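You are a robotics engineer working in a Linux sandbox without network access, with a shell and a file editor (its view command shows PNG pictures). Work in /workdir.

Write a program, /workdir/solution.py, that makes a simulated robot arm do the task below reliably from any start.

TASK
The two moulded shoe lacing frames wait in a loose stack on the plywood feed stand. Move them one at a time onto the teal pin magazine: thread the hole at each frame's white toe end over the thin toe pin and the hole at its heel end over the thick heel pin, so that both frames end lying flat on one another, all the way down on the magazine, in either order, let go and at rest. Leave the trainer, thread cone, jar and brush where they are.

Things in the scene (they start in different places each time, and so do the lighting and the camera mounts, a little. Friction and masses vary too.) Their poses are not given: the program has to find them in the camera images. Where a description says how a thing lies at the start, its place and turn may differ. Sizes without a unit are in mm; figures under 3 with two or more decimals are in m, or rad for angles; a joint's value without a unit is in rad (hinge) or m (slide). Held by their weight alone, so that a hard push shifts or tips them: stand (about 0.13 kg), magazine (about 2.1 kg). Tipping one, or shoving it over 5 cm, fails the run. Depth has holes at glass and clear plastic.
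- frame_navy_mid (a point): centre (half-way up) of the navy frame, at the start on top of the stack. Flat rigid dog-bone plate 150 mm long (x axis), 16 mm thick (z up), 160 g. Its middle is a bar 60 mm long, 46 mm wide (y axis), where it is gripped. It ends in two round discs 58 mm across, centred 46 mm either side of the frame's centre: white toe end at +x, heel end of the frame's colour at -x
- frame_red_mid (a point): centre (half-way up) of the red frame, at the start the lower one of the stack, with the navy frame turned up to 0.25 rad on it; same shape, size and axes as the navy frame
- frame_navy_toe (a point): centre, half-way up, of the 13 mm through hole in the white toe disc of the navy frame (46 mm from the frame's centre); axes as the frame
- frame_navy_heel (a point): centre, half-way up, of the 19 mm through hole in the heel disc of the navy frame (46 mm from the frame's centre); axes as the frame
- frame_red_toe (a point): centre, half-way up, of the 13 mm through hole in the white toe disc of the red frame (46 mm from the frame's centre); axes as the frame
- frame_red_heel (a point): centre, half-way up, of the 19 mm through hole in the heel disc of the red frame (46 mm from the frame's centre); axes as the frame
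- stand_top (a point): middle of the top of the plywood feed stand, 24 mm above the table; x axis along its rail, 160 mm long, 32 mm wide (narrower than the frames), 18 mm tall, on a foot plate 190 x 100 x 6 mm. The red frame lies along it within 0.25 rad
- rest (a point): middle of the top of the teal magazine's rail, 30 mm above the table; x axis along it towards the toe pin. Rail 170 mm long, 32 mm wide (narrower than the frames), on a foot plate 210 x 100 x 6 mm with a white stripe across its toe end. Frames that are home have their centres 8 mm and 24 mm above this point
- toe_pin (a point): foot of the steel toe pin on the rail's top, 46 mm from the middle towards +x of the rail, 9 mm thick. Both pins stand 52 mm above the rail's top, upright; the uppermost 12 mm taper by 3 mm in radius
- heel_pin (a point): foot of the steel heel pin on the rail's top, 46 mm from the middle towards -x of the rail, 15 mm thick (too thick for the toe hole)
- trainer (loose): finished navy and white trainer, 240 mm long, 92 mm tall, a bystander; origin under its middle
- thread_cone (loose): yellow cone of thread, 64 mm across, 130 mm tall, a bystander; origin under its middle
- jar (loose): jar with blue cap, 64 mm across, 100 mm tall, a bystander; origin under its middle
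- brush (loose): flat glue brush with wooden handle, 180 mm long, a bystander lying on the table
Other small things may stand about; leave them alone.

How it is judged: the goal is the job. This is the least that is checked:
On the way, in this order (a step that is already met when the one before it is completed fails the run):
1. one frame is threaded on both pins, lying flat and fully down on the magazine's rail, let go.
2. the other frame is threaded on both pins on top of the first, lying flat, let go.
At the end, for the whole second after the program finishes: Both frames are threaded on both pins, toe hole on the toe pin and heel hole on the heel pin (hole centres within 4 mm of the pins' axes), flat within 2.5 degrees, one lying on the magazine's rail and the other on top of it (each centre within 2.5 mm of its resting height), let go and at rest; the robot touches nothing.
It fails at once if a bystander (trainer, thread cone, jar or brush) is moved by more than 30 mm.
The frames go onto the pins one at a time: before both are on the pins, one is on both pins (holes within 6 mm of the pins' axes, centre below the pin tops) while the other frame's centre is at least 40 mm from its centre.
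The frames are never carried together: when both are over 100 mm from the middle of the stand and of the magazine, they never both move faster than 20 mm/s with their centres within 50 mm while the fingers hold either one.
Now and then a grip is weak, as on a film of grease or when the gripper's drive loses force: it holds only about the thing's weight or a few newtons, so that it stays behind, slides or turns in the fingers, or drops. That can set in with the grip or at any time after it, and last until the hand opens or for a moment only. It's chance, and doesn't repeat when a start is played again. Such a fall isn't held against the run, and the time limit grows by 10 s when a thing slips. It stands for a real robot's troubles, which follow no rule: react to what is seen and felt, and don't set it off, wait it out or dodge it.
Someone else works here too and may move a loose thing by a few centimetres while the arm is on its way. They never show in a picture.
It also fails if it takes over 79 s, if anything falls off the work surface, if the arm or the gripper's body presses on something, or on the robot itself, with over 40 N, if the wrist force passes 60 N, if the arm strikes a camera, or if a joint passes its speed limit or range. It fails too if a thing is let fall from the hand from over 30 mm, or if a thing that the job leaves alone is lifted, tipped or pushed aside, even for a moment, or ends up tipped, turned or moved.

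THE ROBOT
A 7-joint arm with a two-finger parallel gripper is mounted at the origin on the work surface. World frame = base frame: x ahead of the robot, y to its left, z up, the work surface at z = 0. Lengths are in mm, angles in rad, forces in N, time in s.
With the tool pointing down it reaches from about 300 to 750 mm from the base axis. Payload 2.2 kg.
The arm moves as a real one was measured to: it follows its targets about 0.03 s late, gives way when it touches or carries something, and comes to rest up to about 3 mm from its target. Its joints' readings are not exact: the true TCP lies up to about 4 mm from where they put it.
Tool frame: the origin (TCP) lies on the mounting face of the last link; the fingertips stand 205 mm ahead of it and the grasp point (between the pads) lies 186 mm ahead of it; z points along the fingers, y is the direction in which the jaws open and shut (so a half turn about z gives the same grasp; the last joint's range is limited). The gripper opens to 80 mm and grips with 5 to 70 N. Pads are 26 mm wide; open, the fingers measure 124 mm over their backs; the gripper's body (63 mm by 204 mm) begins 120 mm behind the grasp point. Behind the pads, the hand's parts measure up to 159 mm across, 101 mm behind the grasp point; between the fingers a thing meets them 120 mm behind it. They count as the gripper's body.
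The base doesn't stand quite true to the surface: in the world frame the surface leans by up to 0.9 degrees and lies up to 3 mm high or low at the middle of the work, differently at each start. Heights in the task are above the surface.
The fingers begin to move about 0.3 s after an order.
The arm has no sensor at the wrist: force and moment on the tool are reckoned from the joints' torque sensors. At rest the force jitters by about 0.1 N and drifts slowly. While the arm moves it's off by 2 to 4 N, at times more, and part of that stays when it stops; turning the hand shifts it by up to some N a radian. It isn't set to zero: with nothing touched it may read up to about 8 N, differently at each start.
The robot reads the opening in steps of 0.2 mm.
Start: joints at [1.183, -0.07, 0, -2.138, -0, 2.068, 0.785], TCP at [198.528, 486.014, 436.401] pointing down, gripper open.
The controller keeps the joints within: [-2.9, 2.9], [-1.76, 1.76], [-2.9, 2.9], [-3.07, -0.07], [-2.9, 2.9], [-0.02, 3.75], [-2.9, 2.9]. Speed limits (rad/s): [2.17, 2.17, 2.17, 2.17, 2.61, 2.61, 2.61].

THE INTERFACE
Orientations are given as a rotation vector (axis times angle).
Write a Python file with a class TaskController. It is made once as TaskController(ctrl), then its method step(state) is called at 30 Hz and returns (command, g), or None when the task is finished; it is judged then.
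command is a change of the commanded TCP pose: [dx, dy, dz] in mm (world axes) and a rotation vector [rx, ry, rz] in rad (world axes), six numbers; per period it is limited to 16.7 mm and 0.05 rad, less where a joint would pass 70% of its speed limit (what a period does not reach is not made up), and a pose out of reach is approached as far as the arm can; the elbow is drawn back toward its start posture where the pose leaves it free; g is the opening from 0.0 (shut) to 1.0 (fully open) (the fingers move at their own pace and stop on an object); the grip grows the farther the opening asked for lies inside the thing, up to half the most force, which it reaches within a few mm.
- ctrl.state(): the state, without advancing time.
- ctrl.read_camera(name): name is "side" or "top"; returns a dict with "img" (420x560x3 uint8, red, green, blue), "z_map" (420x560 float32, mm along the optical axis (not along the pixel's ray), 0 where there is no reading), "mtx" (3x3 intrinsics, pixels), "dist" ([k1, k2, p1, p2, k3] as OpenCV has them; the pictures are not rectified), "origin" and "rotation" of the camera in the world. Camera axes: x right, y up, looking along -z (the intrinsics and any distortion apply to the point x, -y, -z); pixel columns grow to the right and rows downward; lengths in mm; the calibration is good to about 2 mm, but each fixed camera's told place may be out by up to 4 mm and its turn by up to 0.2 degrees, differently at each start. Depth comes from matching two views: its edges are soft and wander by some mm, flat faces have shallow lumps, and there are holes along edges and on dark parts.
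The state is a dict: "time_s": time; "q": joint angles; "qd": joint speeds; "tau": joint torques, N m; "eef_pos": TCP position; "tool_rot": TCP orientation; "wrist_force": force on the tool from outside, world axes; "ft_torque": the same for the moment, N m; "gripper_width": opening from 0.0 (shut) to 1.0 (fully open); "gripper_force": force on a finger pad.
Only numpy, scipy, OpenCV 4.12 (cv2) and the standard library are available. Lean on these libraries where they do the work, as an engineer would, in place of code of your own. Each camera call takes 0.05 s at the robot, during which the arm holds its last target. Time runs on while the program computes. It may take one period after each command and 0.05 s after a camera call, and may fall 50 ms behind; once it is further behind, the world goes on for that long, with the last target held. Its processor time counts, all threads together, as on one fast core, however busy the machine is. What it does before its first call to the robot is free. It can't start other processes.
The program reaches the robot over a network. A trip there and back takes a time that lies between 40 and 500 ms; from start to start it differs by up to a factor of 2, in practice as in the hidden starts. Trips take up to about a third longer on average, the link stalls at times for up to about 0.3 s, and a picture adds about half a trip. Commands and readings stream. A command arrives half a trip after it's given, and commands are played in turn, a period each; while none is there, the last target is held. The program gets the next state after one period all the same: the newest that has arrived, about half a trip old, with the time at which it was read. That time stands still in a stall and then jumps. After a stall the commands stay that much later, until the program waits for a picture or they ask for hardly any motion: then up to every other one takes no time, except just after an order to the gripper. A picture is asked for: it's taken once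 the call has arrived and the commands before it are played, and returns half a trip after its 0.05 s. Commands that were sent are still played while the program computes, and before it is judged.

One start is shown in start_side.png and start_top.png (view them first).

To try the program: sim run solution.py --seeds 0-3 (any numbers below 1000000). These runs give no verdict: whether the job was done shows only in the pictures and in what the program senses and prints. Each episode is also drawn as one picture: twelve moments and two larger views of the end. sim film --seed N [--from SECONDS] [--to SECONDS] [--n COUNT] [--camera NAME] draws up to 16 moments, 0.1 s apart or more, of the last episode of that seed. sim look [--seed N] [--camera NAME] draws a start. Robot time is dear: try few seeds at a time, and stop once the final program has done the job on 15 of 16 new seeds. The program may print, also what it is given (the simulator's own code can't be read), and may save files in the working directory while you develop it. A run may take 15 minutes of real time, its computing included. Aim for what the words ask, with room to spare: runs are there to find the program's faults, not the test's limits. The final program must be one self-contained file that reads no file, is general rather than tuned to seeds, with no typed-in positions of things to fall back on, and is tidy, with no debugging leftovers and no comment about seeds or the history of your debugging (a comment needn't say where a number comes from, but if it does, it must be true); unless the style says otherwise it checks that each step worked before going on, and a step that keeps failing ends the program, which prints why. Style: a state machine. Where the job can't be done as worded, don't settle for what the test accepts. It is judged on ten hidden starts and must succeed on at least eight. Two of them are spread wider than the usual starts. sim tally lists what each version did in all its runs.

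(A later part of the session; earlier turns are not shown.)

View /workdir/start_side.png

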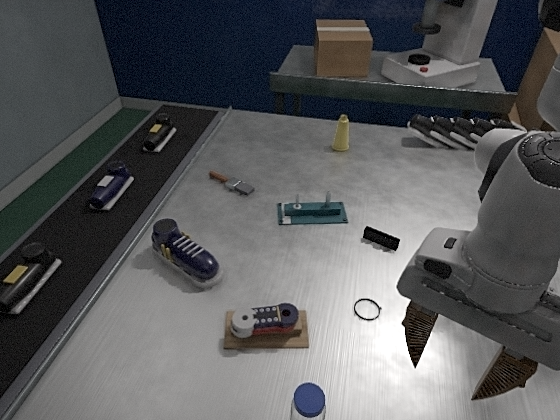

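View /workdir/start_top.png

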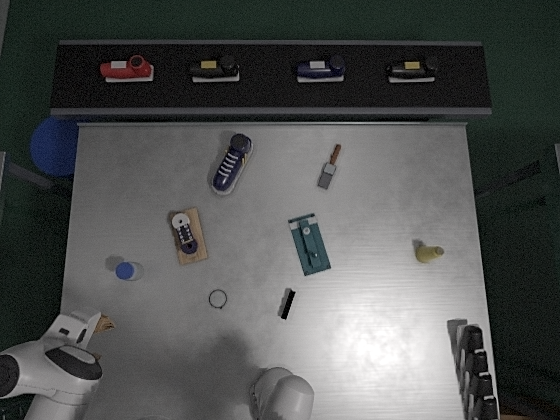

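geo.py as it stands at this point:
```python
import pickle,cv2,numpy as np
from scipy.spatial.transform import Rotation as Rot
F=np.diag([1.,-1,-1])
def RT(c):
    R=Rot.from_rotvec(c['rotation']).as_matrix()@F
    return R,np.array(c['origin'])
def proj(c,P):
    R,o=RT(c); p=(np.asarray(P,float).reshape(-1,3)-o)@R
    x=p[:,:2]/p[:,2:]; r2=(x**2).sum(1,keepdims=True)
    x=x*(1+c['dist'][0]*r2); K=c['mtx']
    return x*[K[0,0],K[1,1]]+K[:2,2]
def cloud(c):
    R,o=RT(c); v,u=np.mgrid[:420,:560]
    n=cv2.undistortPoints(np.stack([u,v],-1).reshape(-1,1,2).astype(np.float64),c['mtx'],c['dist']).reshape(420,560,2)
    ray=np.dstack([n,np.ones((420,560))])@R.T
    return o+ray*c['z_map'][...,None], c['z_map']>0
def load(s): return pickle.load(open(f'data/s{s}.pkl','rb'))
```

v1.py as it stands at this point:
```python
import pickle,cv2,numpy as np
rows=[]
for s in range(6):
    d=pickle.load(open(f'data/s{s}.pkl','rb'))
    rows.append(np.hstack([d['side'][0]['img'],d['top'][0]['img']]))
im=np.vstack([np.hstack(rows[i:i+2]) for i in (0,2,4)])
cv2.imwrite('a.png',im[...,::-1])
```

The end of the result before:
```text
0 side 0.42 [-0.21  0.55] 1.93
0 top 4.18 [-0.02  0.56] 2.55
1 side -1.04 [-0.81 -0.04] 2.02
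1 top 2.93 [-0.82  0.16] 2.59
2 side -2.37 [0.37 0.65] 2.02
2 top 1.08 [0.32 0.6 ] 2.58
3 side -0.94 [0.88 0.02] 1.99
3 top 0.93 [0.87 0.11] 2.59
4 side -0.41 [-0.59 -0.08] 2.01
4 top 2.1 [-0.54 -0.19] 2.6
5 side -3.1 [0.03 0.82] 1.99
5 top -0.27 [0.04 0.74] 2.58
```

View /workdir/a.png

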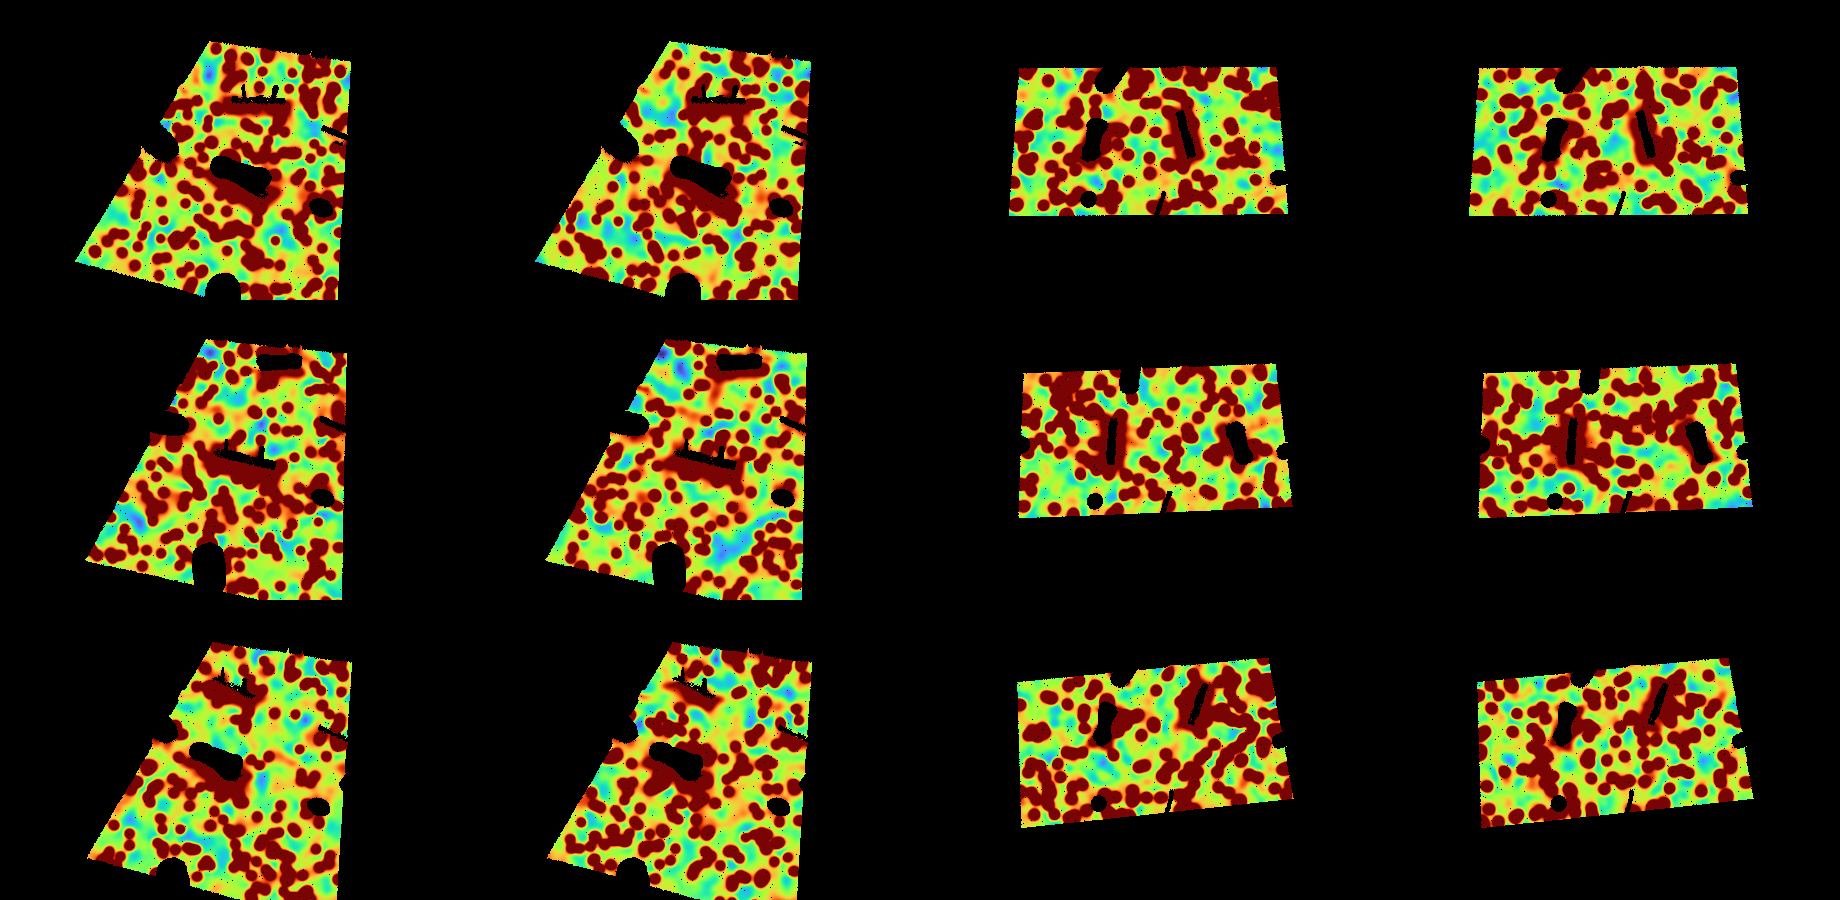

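```bash
cd /workdir; cat > v4.py <<'E'
from geo import *
from scipy import ndimage as ni
def plane(c):
    P,ok=cloud(c)
    ws=ok&(P[...,0]>250)&(P[...,0]<780)&(abs(P[...,1])<480)&(abs(P[...,2])<25)
    A=np.dstack([np.ones(ok.shape),P[...,0],P[...,1]]); m=ws
    for t in (12,8,6,6):
        co=np.linalg.lstsq(A[m],P[...,2][m],rcond=None)[0]; r=P[...,2]-A@co; m=ws&(abs(r)<t)
    return co,P,r,ok
out=[[],[]]
for s in range(6):
    d=load(s)
    c=d['top'][0]; co,P,h,ok=plane(c)
    hsv=cv2.cvtColor(c['img'],cv2.COLOR_RGB2HSV)
    ws=ok&(P[...,0]>330)&(P[...,0]<680)&(abs(P[...,1])<400)
    for k,m in enumerate((ws&(h>49)&(h<64),ws&(h>20)&(h<40)&(hsv[...,0]>80)&(hsv[...,0]<100)&(hsv[...,1]>70))):
        l,n=ni.label(m); m=l==1+np.argmax(np.bincount(l[l>0])[1:])
        q=P[m][:,:2]; mu=q.mean(0); ax=np.linalg.svd(q-mu,full_matrices=0)[2][0]; ax*=np.sign(ax[0])
        if k==1:
            t=(q-mu)@ax; mu=mu+ax*(np.percentile(t,2)+np.percentile(t,98))/2
        print(s,k,mu,np.arctan2(ax[1],ax[0]),np.median(h[m]))
        for n in ('top','side'):
            cc=d[n][0]; co2=plane(cc)[0]
            img=np.mean([x['img'] for x in d[n]],0).astype(np.uint8)
            Y,X=np.mgrid[60:-60:-.25,-120:120:.25]
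            xy=mu+X[...,None]*ax+Y[...,None]*[-ax[1],ax[0]]
            z=co2[0]+xy@co2[1:]+(56 if k==0 else 6)
            uv=proj(cc,np.dstack([xy,z])).reshape(*X.shape,2).astype(np.float32)
            im=cv2.remap(img,uv[...,0],uv[...,1],cv2.INTER_CUBIC)
            im[::40,::4]=(0,255,0); im[::4,::40]=(0,255,0)
            out[k].append(im[...,::-1])
for k in (0,1):
    o=out[k]
    cv2.imwrite(f'b{k}.png',np.vstack([np.hstack(o[2*i:2*i+2]) for i in ((0,2,4) if k==0 else (1,3,5))]))
E
python3 v4.py
```

View /workdir/b0.png

View /workdir/b1.png

```text
0 0 [504.37284938 188.16058343] -0.12896039536676204 56.38481986353996
0 1 [ 501.84087555 -137.10641429] 0.22572047187411345 28.71025543728623
1 0 [ 475.64786125 -300.88643906] 0.15454354369389392 55.508361089207824
1 1 [481.25700734 147.13284179] -0.014151214328261694 29.401907848393567
2 0 [579.26187201 155.41624362] -0.2040824909498058 55.174215131267495
2 1 [ 599.28640508 -173.58836379] -0.46642222392545435 29.55793451997248
3 0 [ 510.61765371 -269.38722907] -0.02879709961994017 54.864881635226055
3 1 [513.95250102  97.2382934 ] -0.25901242026119053 28.784436146948384
4 0 [570.95013589 129.82261298] -0.2597305493574549 54.63801936286956
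4 1 [ 517.34056399 -273.55358582] -0.36856198038582777 29.280839629720965
5 0 [ 538.45378592 -269.16347116] -0.32212115106630396 54.9305551522195
5 1 [606.18637838 174.75663073] -0.42606891974989114 28.18945525193841
```

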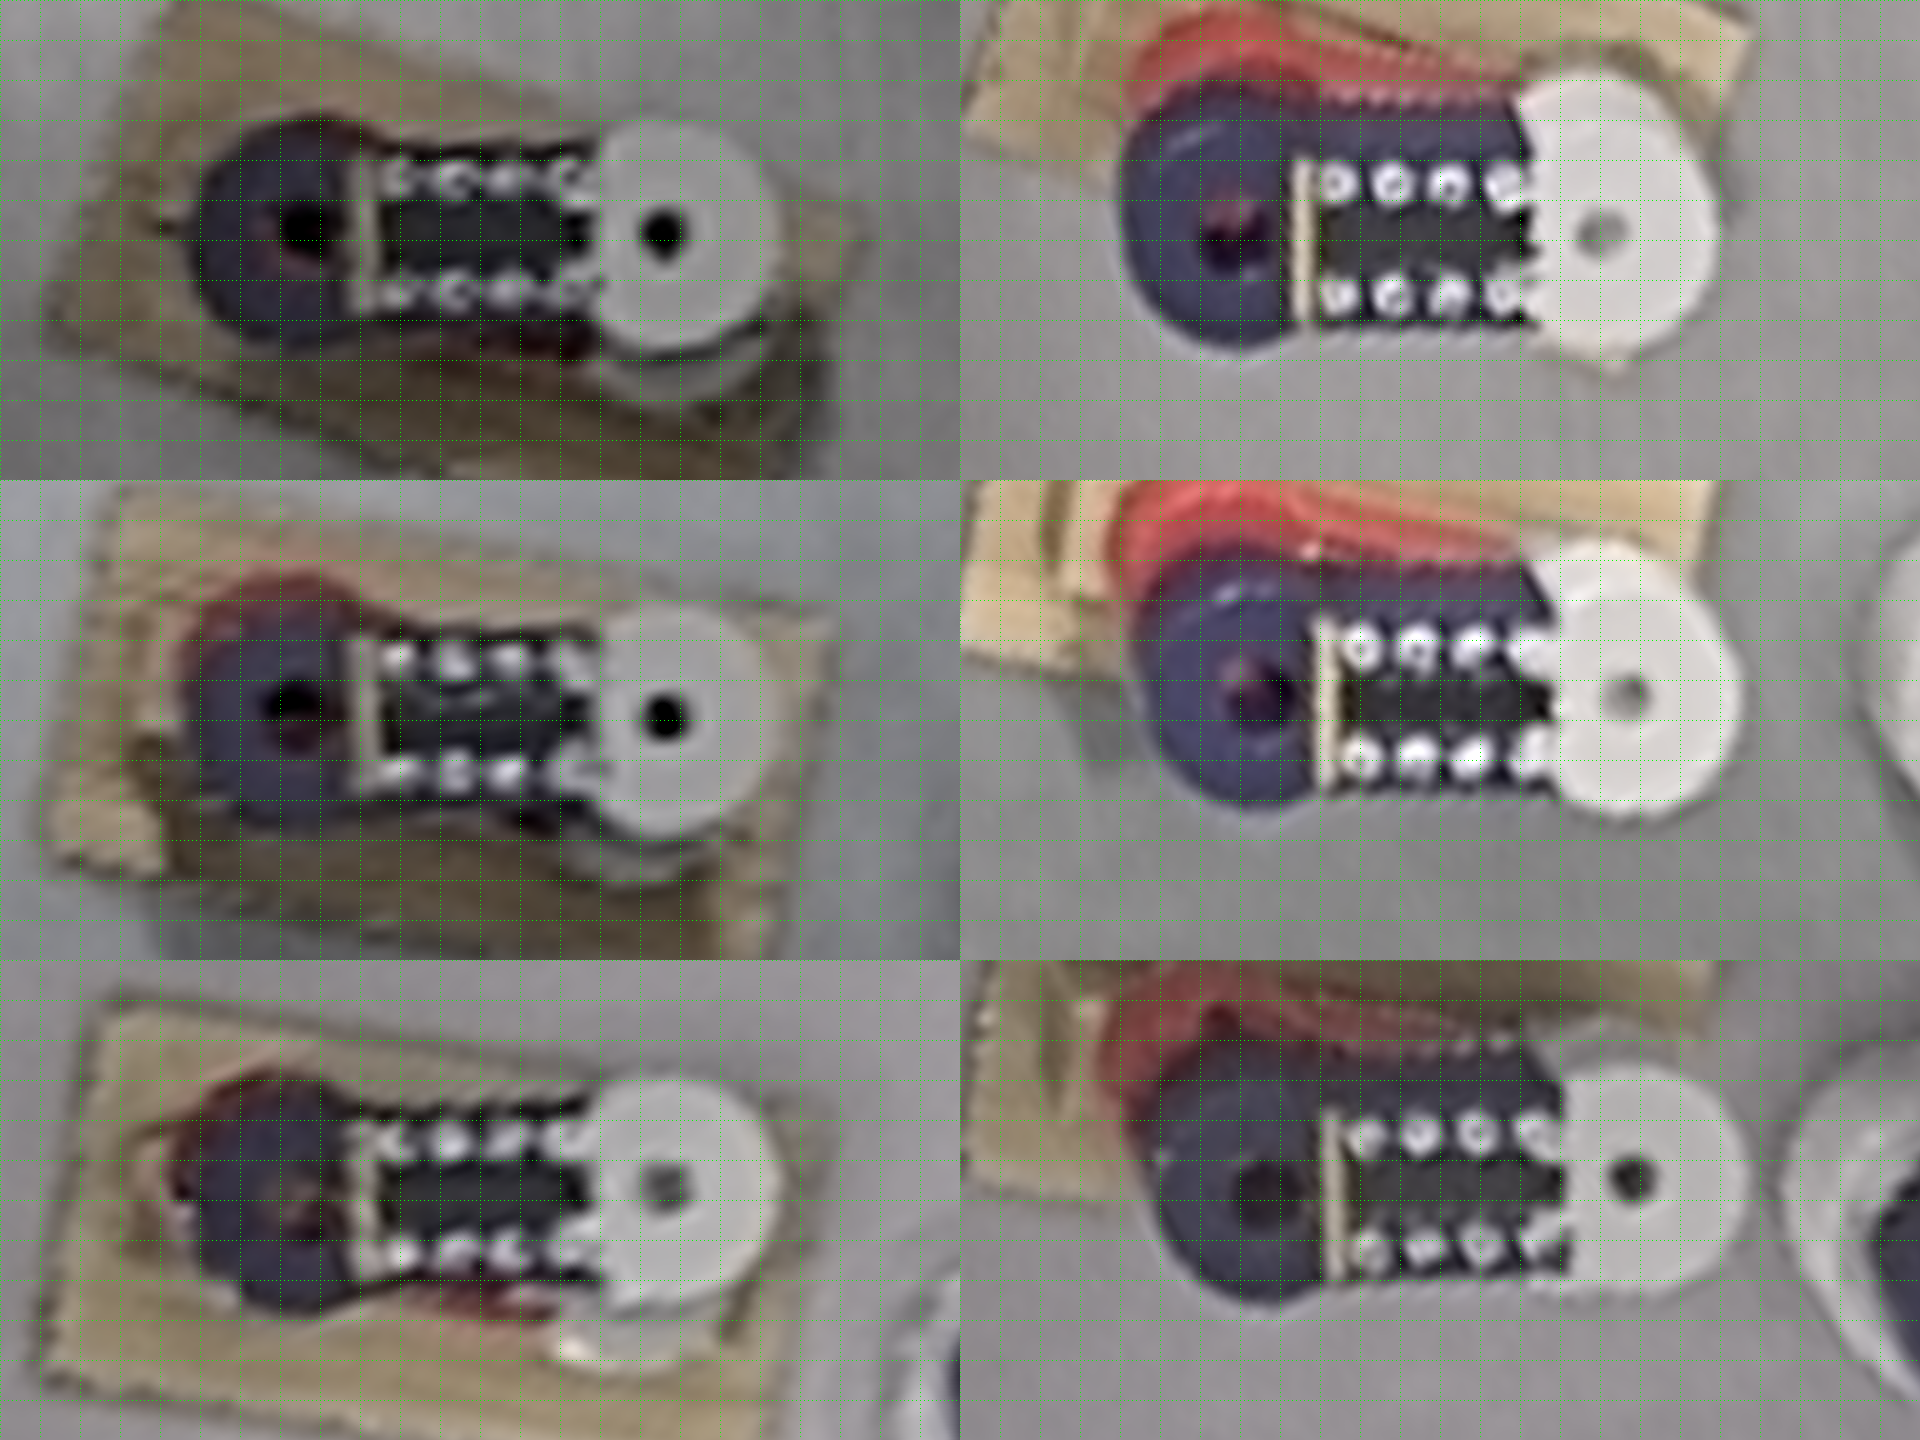

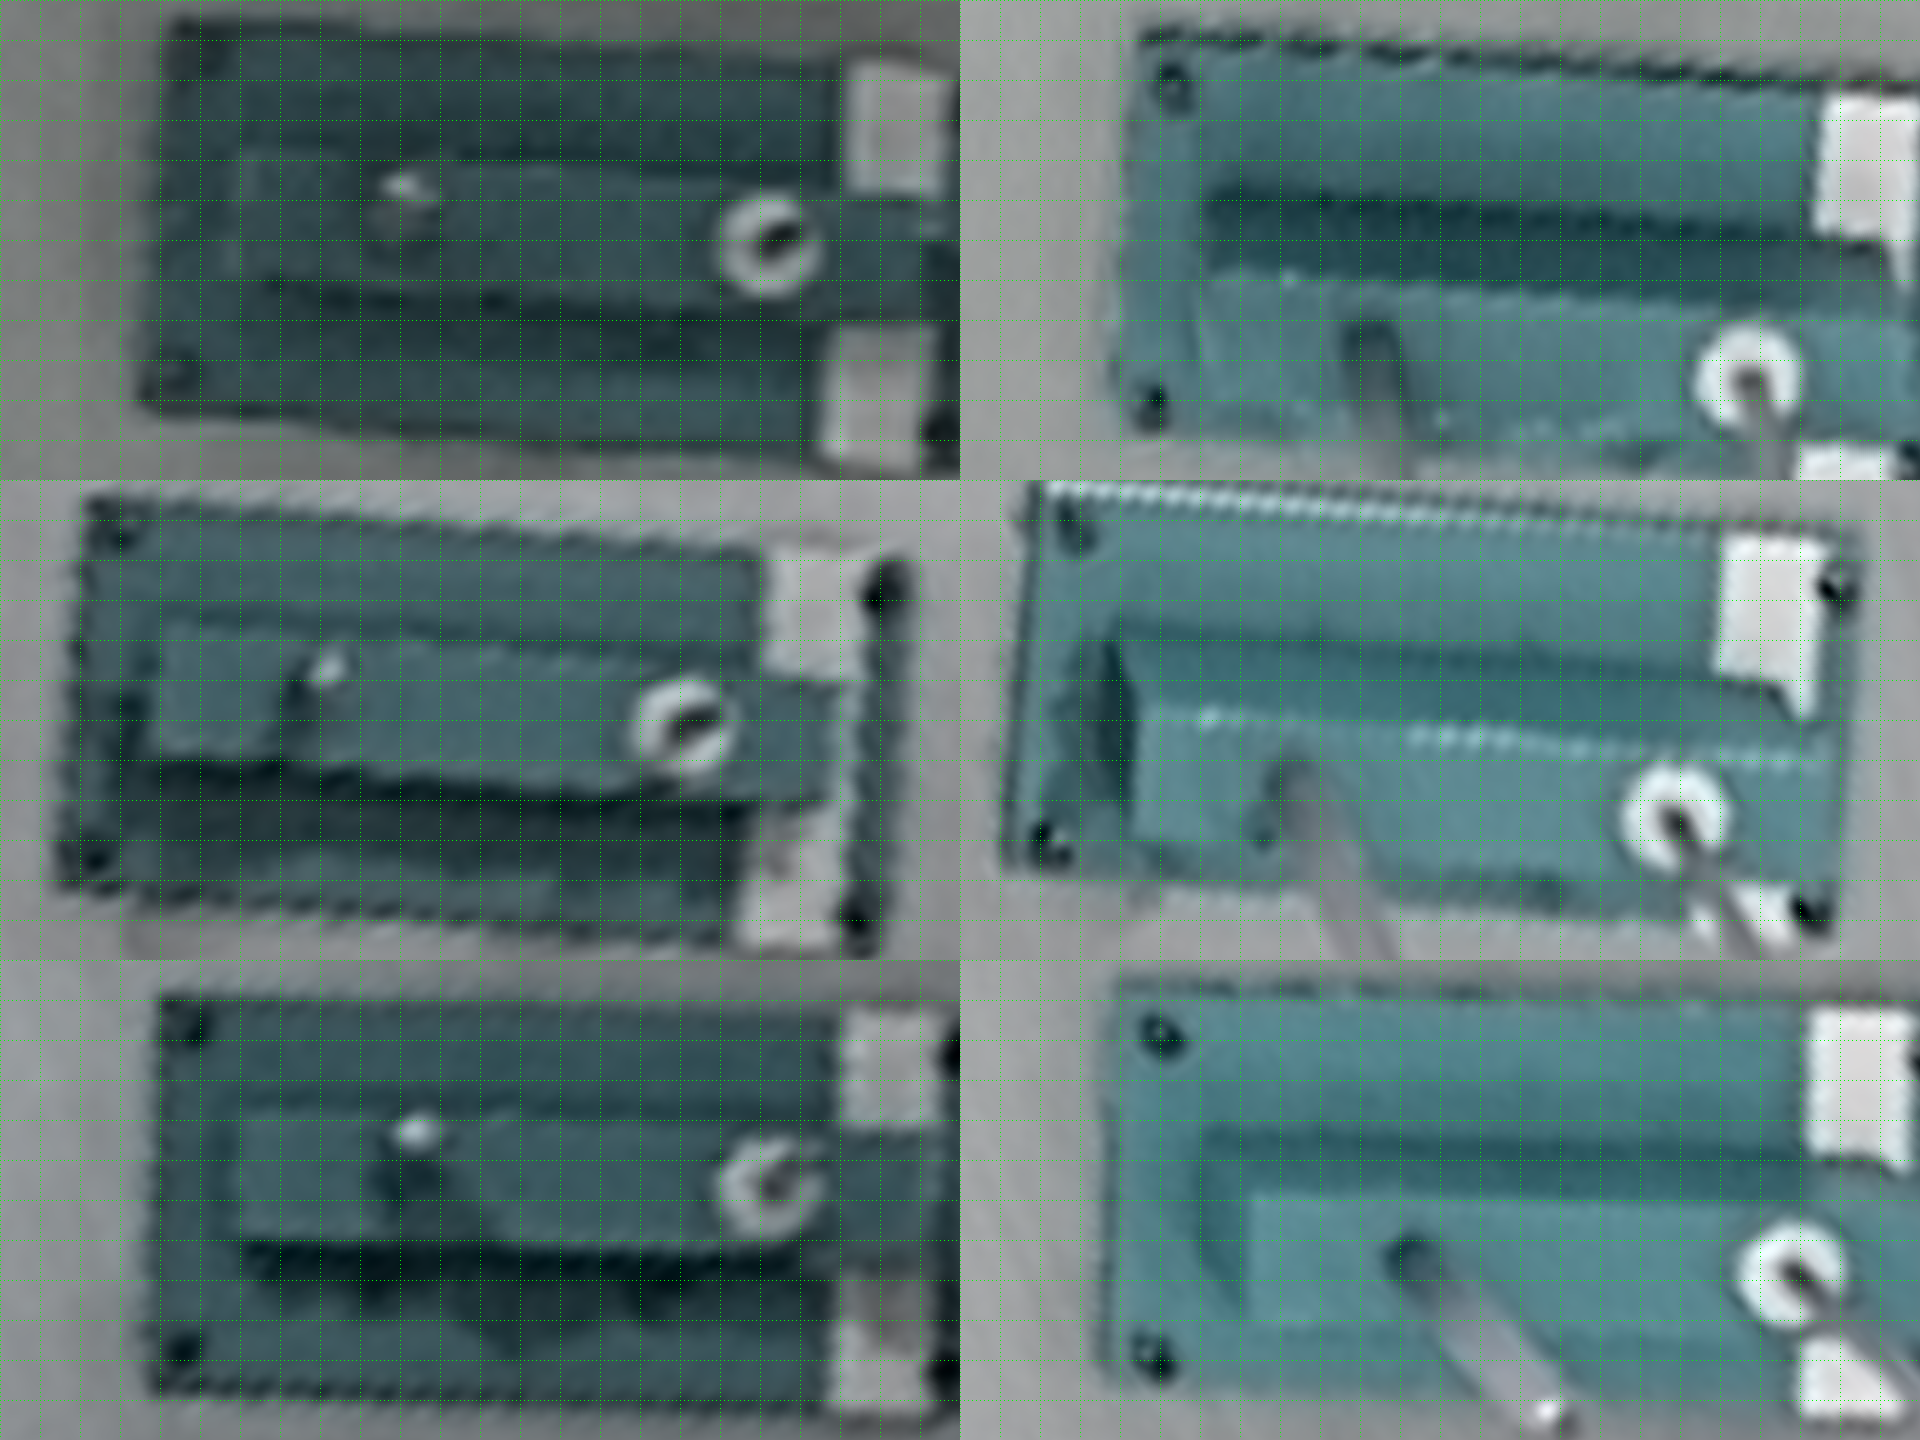

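```bash
cd /workdir; cat > vis.py <<'E'
import cv2
import numpy as np
from scipy.spatial.transform import Rotation

cv2.setNumThreads(1)

# ---------------------------------------------------------------- geometry
HALF_THICK = 8.0        # half a frame's thickness
PITCH = 46.0            # holes and pins lie this far from the middle
RAIL_TOP = 30.0         # magazine rail above the table
PIN_LENGTH = 52.0


def pose(xyz=(0, 0, 0), rotvec=(0, 0, 0)):
    """4x4 transform from a position and a rotation vector."""
    T = np.eye(4)
    T[:3, :3] = Rotation.from_rotvec(np.array(rotvec, float)).as_matrix()
    T[:3, 3] = xyz
    return T


def apply(T, points):
    return points @ T[:3, :3].T + T[:3, 3]


def inv(T):
    return np.linalg.inv(T)


def rotvec_of(T):
    return Rotation.from_matrix(T[:3, :3]).as_rotvec()


def yaw_of(T):
    return np.arctan2(T[1, 0], T[0, 0])


def tilt_of(T):
    return np.arccos(np.clip(T[2, 2], -1, 1))


def plane_pose(points, bands):
    """Frame whose z = 0 is the plane through the points, outliers dropped band by band."""
    A = np.c_[np.ones(len(points)), points[:, :2]]
    coef = np.array([np.median(points[:, 2]), 0, 0])
    for band in bands:
        near = np.abs(points[:, 2] - A @ coef) < band
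        coef = np.linalg.lstsq(A[near], points[near, 2], rcond=None)[0]
    return pose((0, 0, coef[0]), (np.arctan(coef[2]), -np.arctan(coef[1]), 0))


# ---------------------------------------------------------------- painted models
def box(x0, x1, half_y, *levels):
    return np.array([(x, y, z) for x in (x0, x1) for y in (-half_y, half_y) for z in levels], float)


def disc(x, y, radius, *levels, x_min=-np.inf):
    a = np.linspace(0, 2 * np.pi, 32 if radius > 12 else 12, endpoint=False)
    return np.array([(max(x + radius * np.cos(t), x_min), y + radius * np.sin(t), z) for t in a for z in levels])


class Model:
    """Convex patches, painted in order; patches of one name share a colour, learnt from the picture."""

    def __init__(self, patches, top):
        names = sorted({name for name, _ in patches} - {"skip"})
        self.labels = ["background", "skip"] + names
        self.ids = [self.labels.index(name) for name, _ in patches]
        self.points = np.vstack([p for _, p in patches])
        self.cuts = np.cumsum([len(p) for _, p in patches])[:-1]
        self.top = top


H = HALF_THICK
FRAME = Model([
    ("heel wall", disc(-PITCH, 0, 29, -H, H)),
    ("toe wall", disc(PITCH, 0, 29, -H, H, x_min=28)),
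    ("bar wall", box(-28, 28, 23, -H, H)),
    ("body", disc(-PITCH, 0, 29, H)),
    ("body", box(-30, 28, 23, H)),
    ("toe", disc(PITCH, 0, 29, H, x_min=28)),
    ("tongue", box(-27, 27, 11, H)),
    ("strap", box(-31.5, -27.5, 21, H)),
    *[("eyelet", disc(x, y, 4.7, H + 0.5)) for x in (-21, -7, 7, 21) for y in (-14, 14)],
    ("toe hole", disc(PITCH, 0, 6.5, H)),
    ("heel hole", disc(-PITCH, 0, 9.5, H)),
], top=H)

MAGAZINE = Model([
    ("plate wall", box(-105, 105, 50, -30, -24)),
    ("plate", box(-105, 105, 50, -24)),
    ("stripe", box(71, 95, 49, -24)),
    *[("screw", disc(x, y, 5, -23)) for x in (-97, 97) for y in (-41, 41)],
    ("rail wall", box(-85, 85, 16, -24, 0)),
    ("rail", box(-85, 85, 16, 0)),
    ("washer", disc(PITCH, 0, 13, 0)),
    ("skip", disc(PITCH, 0, 4.5, 0, PIN_LENGTH)),
    ("skip", disc(-PITCH, 0, 7.5, 0, PIN_LENGTH)),
], top=0.0)


# ---------------------------------------------------------------- cameras
class Camera:
    """A fixed camera, placed in the table's frame (z = 0 on the work surface)."""

    def __init__(self, shot):
        self.mtx, self.dist = shot["mtx"], shot["dist"]
        rows, cols = shot["z_map"].shape
        pixels = np.dstack(np.meshgrid(np.arange(cols), np.arange(rows))).astype(np.float32)
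        flat = cv2.undistortPoints(pixels.reshape(-1, 1, 2), self.mtx, self.dist).reshape(rows, cols, 2)
        self.rays = np.dstack([flat, np.ones((rows, cols), np.float32)])
        self.pose = pose(shot["origin"], shot["rotation"]) @ np.diag([1.0, -1, -1, 1])
        p = View(self, shot).cloud[::2, ::2].reshape(-1, 3)
        p = p[(np.abs(p[:, 0] - 520) < 260) & (np.abs(p[:, 1]) < 450) & (np.abs(p[:, 2]) < 25)]
        self.table = plane_pose(p, (15, 8, 6, 6))
        self.pose = inv(self.table) @ self.pose

    def project(self, points):
        p = apply(inv(self.pose), points)
        flat = p[:, :2] / p[:, 2:]
        r2 = (flat ** 2).sum(1, keepdims=True)
        k1, k2, _, _, k3 = self.dist
        return flat * (1 + r2 * (k1 + r2 * (k2 + r2 * k3))) * np.diag(self.mtx)[:2] + self.mtx[:2, 2]


class View:
    """One picture, with a point in the table's frame for each pixel (NaN without depth)."""

    def __init__(self, camera, shot):
        self.camera = camera
        self.img = shot["img"].astype(np.float32)
        depth = np.where(shot["z_map"] > 0, shot["z_map"], np.float32(np.nan))
        self.cloud = cv2.transform(camera.rays * depth[..., None], camera.pose[:3])


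class Window:
    """The part of a view around a model, compared with the painted model."""
    FINE = 4            # painted pixels per picture pixel, each way

    def __init__(self, view, model, T):
        self.camera, self.model = view.camera, model
        uv = self.camera.project(apply(T, model.points))
        self.low = np.maximum(uv.min(0).astype(int) - 8, 0)
        high = uv.max(0).astype(int) + 9
        part = np.s_[self.low[1]:high[1], self.low[0]:high[0]]
        self.img, self.cloud = view.img[part], view.cloud[part]
        self.size = self.img.shape[1::-1]

    def paint(self, T, colours):
        uv = self.camera.project(apply(T, self.model.points))
        uv = np.round(((uv - self.low + 0.5) * self.FINE - 0.5) * 16).astype(np.int32)
        canvas = np.zeros((self.size[1] * self.FINE, self.size[0] * self.FINE, len(colours[0])), np.uint8)
        for label, patch in zip(self.model.ids, np.split(uv, self.model.cuts)):
            cv2.fillConvexPoly(canvas, cv2.convexHull(patch), colours[label], shift=4)
        return canvas

    def shrink(self, canvas, blur):
        small = cv2.resize(canvas, self.size, interpolation=cv2.INTER_AREA).astype(np.float32)
        return cv2.GaussianBlur(small, (0, 0), blur)

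    def compare(self, T, moves, blur):
        """Weighted colour residuals and their derivatives by the moves."""
        count = len(self.model.labels)
        labels = self.paint(T, [(i,) for i in range(count)])
        soft = np.hypot(blur, 0.5)
        cover = np.dstack([self.shrink(cv2.compare(labels, i, cv2.CMP_EQ), soft) for i in range(count)]) / 255
        img = cv2.GaussianBlur(self.img, (0, 0), blur) if blur else self.img
        local = cv2.transform(self.cloud, inv(T)[:3])
        hidden = cv2.dilate((local[..., 2] > self.model.top + 10).astype(np.uint8), np.ones((3, 3))) > 0
        clear = ((cover[..., 0] > 0.97) & ~hidden).astype(np.float32)
        behind = (cv2.GaussianBlur(img * clear[..., None], (0, 0), 1 + blur)
                  / (cv2.GaussianBlur(clear, (0, 0), 1 + blur)[..., None] + 1e-6))
        inside = cover[..., 0] < 0.97
        use = inside & ~hidden & (cover[..., 1] < 0.2)
        self.seen = use.sum() / max(inside.sum(), 1)
        if use.sum() < 40:
            return None
        A = cover[use][:, 1:]
        target = (img - cover[..., :1] * behind)[use]
        w = np.ones(len(A))
        for _ in range(3):
            Aw = A * w[:, None]
            colours = np.linalg.solve(Aw.T @ A + 0.05 * np.eye(count - 1), Aw.T @ target + 0.05 * img[use].mean(0))
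            residual = target - A @ colours
            error = np.linalg.norm(residual, axis=1)
            scale = max(np.median(error), 4.0)
            w = 1 / (1 + (error / (2.5 * scale)) ** 2)
        self.misfit = np.mean(error) / np.mean(np.linalg.norm(img[use] - img[use].mean(0), axis=1))
        palette = [(0, 0, 0, 0)] + [(*np.clip(c, 0, 255).tolist(), 255) for c in colours]
        J = []
        for move in moves:
            d = (self.shrink(self.paint(T @ move, palette), soft)
                 - self.shrink(self.paint(T @ inv(move), palette), soft))[use] / 2
            J.append(d[:, :3] - d[:, 3:] / 255 * behind[use])
        root = (np.sqrt(w) / (PIXEL_TRUST * scale))[:, None]
        self.colours = dict(zip(self.model.labels[1:], colours))
        self.dbg = (img, cover[..., 1:] @ colours + cover[..., :1] * behind, use)
        face = use & (cover[..., 0] < 0.02) & (np.abs(local[..., 2] - self.model.top) < 8) & (np.abs(local[..., 1]) < 18)
        self.face = local[face]
        return np.stack([(j * root).ravel() for j in J], 1), (residual * root).ravel()


PIXEL_TRUST = 4.0
STEP = np.array([1.0, 1.0, 1.0, 0.04, 0.02, 0.02])


def fit(model, views, T0, spread, blurs=(2, 2, 1.2, 1.2, 0.6, 0, 0, 0)):
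    """Pose of the model that best explains the views; spread is how far T0 may be out, in the model's axes."""
    free = np.flatnonzero(spread)
    moves = [pose(d[:3], d[3:]) for d in np.diag(STEP)[free]]
    prior = np.diag((STEP[free] / np.array(spread)[free]) ** 2)
    windows = [Window(view, model, T0) for view in views]
    T, total = T0, np.zeros(len(free))
    for blur in blurs:
        hessian, slope = prior.copy(), -prior @ total
        for window in windows:
            terms = window.compare(T, moves, blur)
            if terms is None:
                continue
            J, r = terms
            hessian += J.T @ J
            slope += J.T @ r
            p = window.face
            if len(p) > 30 and model is FRAME:
                zero = np.zeros(len(p))
                J = (np.c_[zero, zero, zero + 1, p[:, 1], -p[:, 0], zero] * STEP)[:, free]
                hessian += J.T @ J / len(p) / DEPTH_ERROR ** 2
                slope += J.T @ (p[:, 2] - model.top) / len(p) / DEPTH_ERROR ** 2
        step = np.clip(1.3 * np.linalg.solve(hessian, slope), -4, 4)
        total += step
        d = np.zeros(6)
        d[free] = step * STEP[free]
        T = T @ pose(d[:3], d[3:])
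    return T, windows, np.sqrt(np.diag(np.linalg.inv(hessian))) * STEP[free]

DEPTH_ERROR = 1.2
E
cat > t1.py <<'E'
from vis import *
import pickle,time
np.set_printoptions(precision=2,suppress=True,linewidth=200)
init={0:[(504,188,-.129),(502,-137,.226)],1:[(476,-301,.155),(495,147,-.06)],2:[(579,155,-.204),(599,-173,-.466)],3:[(511,-269,-.03),(514,97,-.3)],4:[(571,130,-.26),(517,-273,-.37)],5:[(538,-269,-.32),(618,170,-.44)]}
def tile(w):
    a,b,u=w.dbg
    im=np.hstack([a,b*(0.4+0.6*u[...,None])]).clip(0,255).astype(np.uint8)
    im=cv2.resize(im,None,fx=3,fy=3,interpolation=cv2.INTER_NEAREST)
    o=np.zeros((250,640,3),np.uint8); im=im[:250,:640]; o[:im.shape[0],:im.shape[1]]=im; return o[...,::-1]
if __name__=='__main__':
  rows=[]
  for s in range(6):
    d=pickle.load(open(f'data/s{s}.pkl','rb')); row=[]
    cams={n:Camera(d[n][0]) for n in ('top','side')}
    for k,(model,z) in enumerate(((FRAME,48),(MAGAZINE,30))):
        x,y,a=init[s][k]; out={}
        for n in cams:
            r=[]
            for i in range(3):
                t=time.process_time()
                T,w,sd=fit(model,[View(cams[n],d[n][i])],pose((x+3*(i-1),y-3*(i-1),z),(0,0,a+.04*(i-1))),(20,20,0,0,0,.3))
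                r.append([*T[:2,3],np.degrees(yaw_of(T))]); t=time.process_time()-t
            out[n]=np.mean(r,0)
            print(s,k,n,out[n],np.std(r,0),sd,'misfit %.2f seen %.2f t %.2f'%(w[0].misfit,w[0].seen,t))
            row.append(tile(w[0]))
        print('     diff',out['side']-out['top'])
    rows.append(np.hstack(row))
  cv2.imwrite('a.png',np.vstack(rows))
E
OMP_NUM_THREADS=1 python3 t1.py
```

View /workdir/a.png

```text
0 0 top [504.88 190.13  -7.54] [0.03 0.02 0.01] [0.21 0.21 0.01] misfit 0.26 seen 1.00 t 0.03
0 0 side [499.4  190.25  -7.94] [0.01 0.01 0.02] [0.12 0.14 0.  ] misfit 0.23 seen 1.00 t 0.04
     diff [-5.48  0.12 -0.4 ]
0 1 top [ 515.29 -133.01   12.8 ] [1.32 0.28 0.03] [0.46 0.23 0.  ] misfit 0.60 seen 0.94 t 0.04
0 1 side [ 517.31 -128.83   12.33] [0.78 0.9  0.08] [0.23 0.32 0.  ] misfit 0.46 seen 0.90 t 0.03
     diff [ 2.02  4.19 -0.47]
1 0 top [ 473.95 -302.4    11.5 ] [0.02 0.03 0.05] [0.23 0.22 0.01] misfit 0.28 seen 1.00 t 0.03
1 0 side [ 476.12 -309.75   10.6 ] [0.03 0.04 0.05] [0.26 0.34 0.01] misfit 0.29 seen 1.00 t 0.02
     diff [ 2.17 -7.35 -0.9 ]
1 1 top [502.01 145.78  -4.99] [0.13 0.04 0.03] [0.25 0.23 0.  ] misfit 0.48 seen 0.95 t 0.03
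1 1 side [505.15 140.03  -5.31] [0.2  0.02 0.03] [0.2  0.16 0.  ] misfit 0.43 seen 0.92 t 0.05
     diff [ 3.14 -5.75 -0.31]
2 0 top [580.34 156.89 -12.82] [0.03 0.01 0.03] [0.23 0.24 0.01] misfit 0.28 seen 1.00 t 0.03
2 0 side [581.64 161.12 -11.91] [0.01 0.01 0.01] [0.13 0.15 0.01] misfit 0.23 seen 1.00 t 0.03
     diff [1.3  4.23 0.91]
2 1 top [ 605.4  -178.08  -25.85] [6.26 2.71 0.05] [0.51 0.45 0.01] misfit 0.72 seen 0.94 t 0.04
2 1 side [ 620.37 -174.37  -25.77] [0.54 1.76 0.17] [0.37 0.34 0.01] misfit 0.52 seen 0.90 t 0.04
     diff [14.97  3.71  0.08]
3 0 top [ 510.95 -270.52   -2.16] [0.01 0.02 0.05] [0.18 0.19 0.01] misfit 0.24 seen 1.00 t 0.03
3 0 side [ 510.06 -266.8    -3.05] [0.02 0.02 0.05] [0.23 0.33 0.01] misfit 0.26 seen 1.00 t 0.03
     diff [-0.89  3.71 -0.9 ]
3 1 top [513.45  95.44 -19.45] [0.03 0.02 0.  ] [0.27 0.22 0.  ] misfit 0.50 seen 0.96 t 0.04
3 1 side [512.93 101.26 -19.58] [0.02 0.03 0.01] [0.2  0.18 0.  ] misfit 0.48 seen 0.91 t 0.05
     diff [-0.52  5.82 -0.13]
4 0 top [570.74 130.82 -13.55] [0.03 0.03 0.07] [0.22 0.22 0.01] misfit 0.28 seen 1.00 t 0.03
4 0 side [573.87 132.51 -13.48] [0.01 0.02 0.04] [0.14 0.16 0.  ] misfit 0.23 seen 1.00 t 0.04
     diff [3.13 1.69 0.08]
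4 1 top [ 518.75 -276.51  -18.94] [0.03 0.05 0.01] [0.2  0.14 0.  ] misfit 0.40 seen 0.95 t 0.04
4 1 side [ 523.63 -275.21  -18.63] [0.06 0.07 0.05] [0.34 0.27 0.  ] misfit 0.44 seen 0.89 t 0.04
     diff [4.88 1.3  0.31]
5 0 top [ 541.01 -269.2   -16.95] [0.02 0.01 0.02] [0.22 0.23 0.01] misfit 0.27 seen 1.00 t 0.03
5 0 side [ 544.21 -271.05  -17.41] [0.02 0.   0.06] [0.23 0.27 0.01] misfit 0.25 seen 1.00 t 0.03
     diff [ 3.2  -1.85 -0.45]
5 1 top [625.18 164.67 -26.26] [0.01 0.02 0.03] [0.27 0.19 0.  ] misfit 0.56 seen 0.95 t 0.04
5 1 side [626.41 166.29 -26.18] [0.05 0.02 0.03] [0.2  0.16 0.  ] misfit 0.43 seen 0.92 t 0.05
     diff [1.24 1.63 0.08]
```

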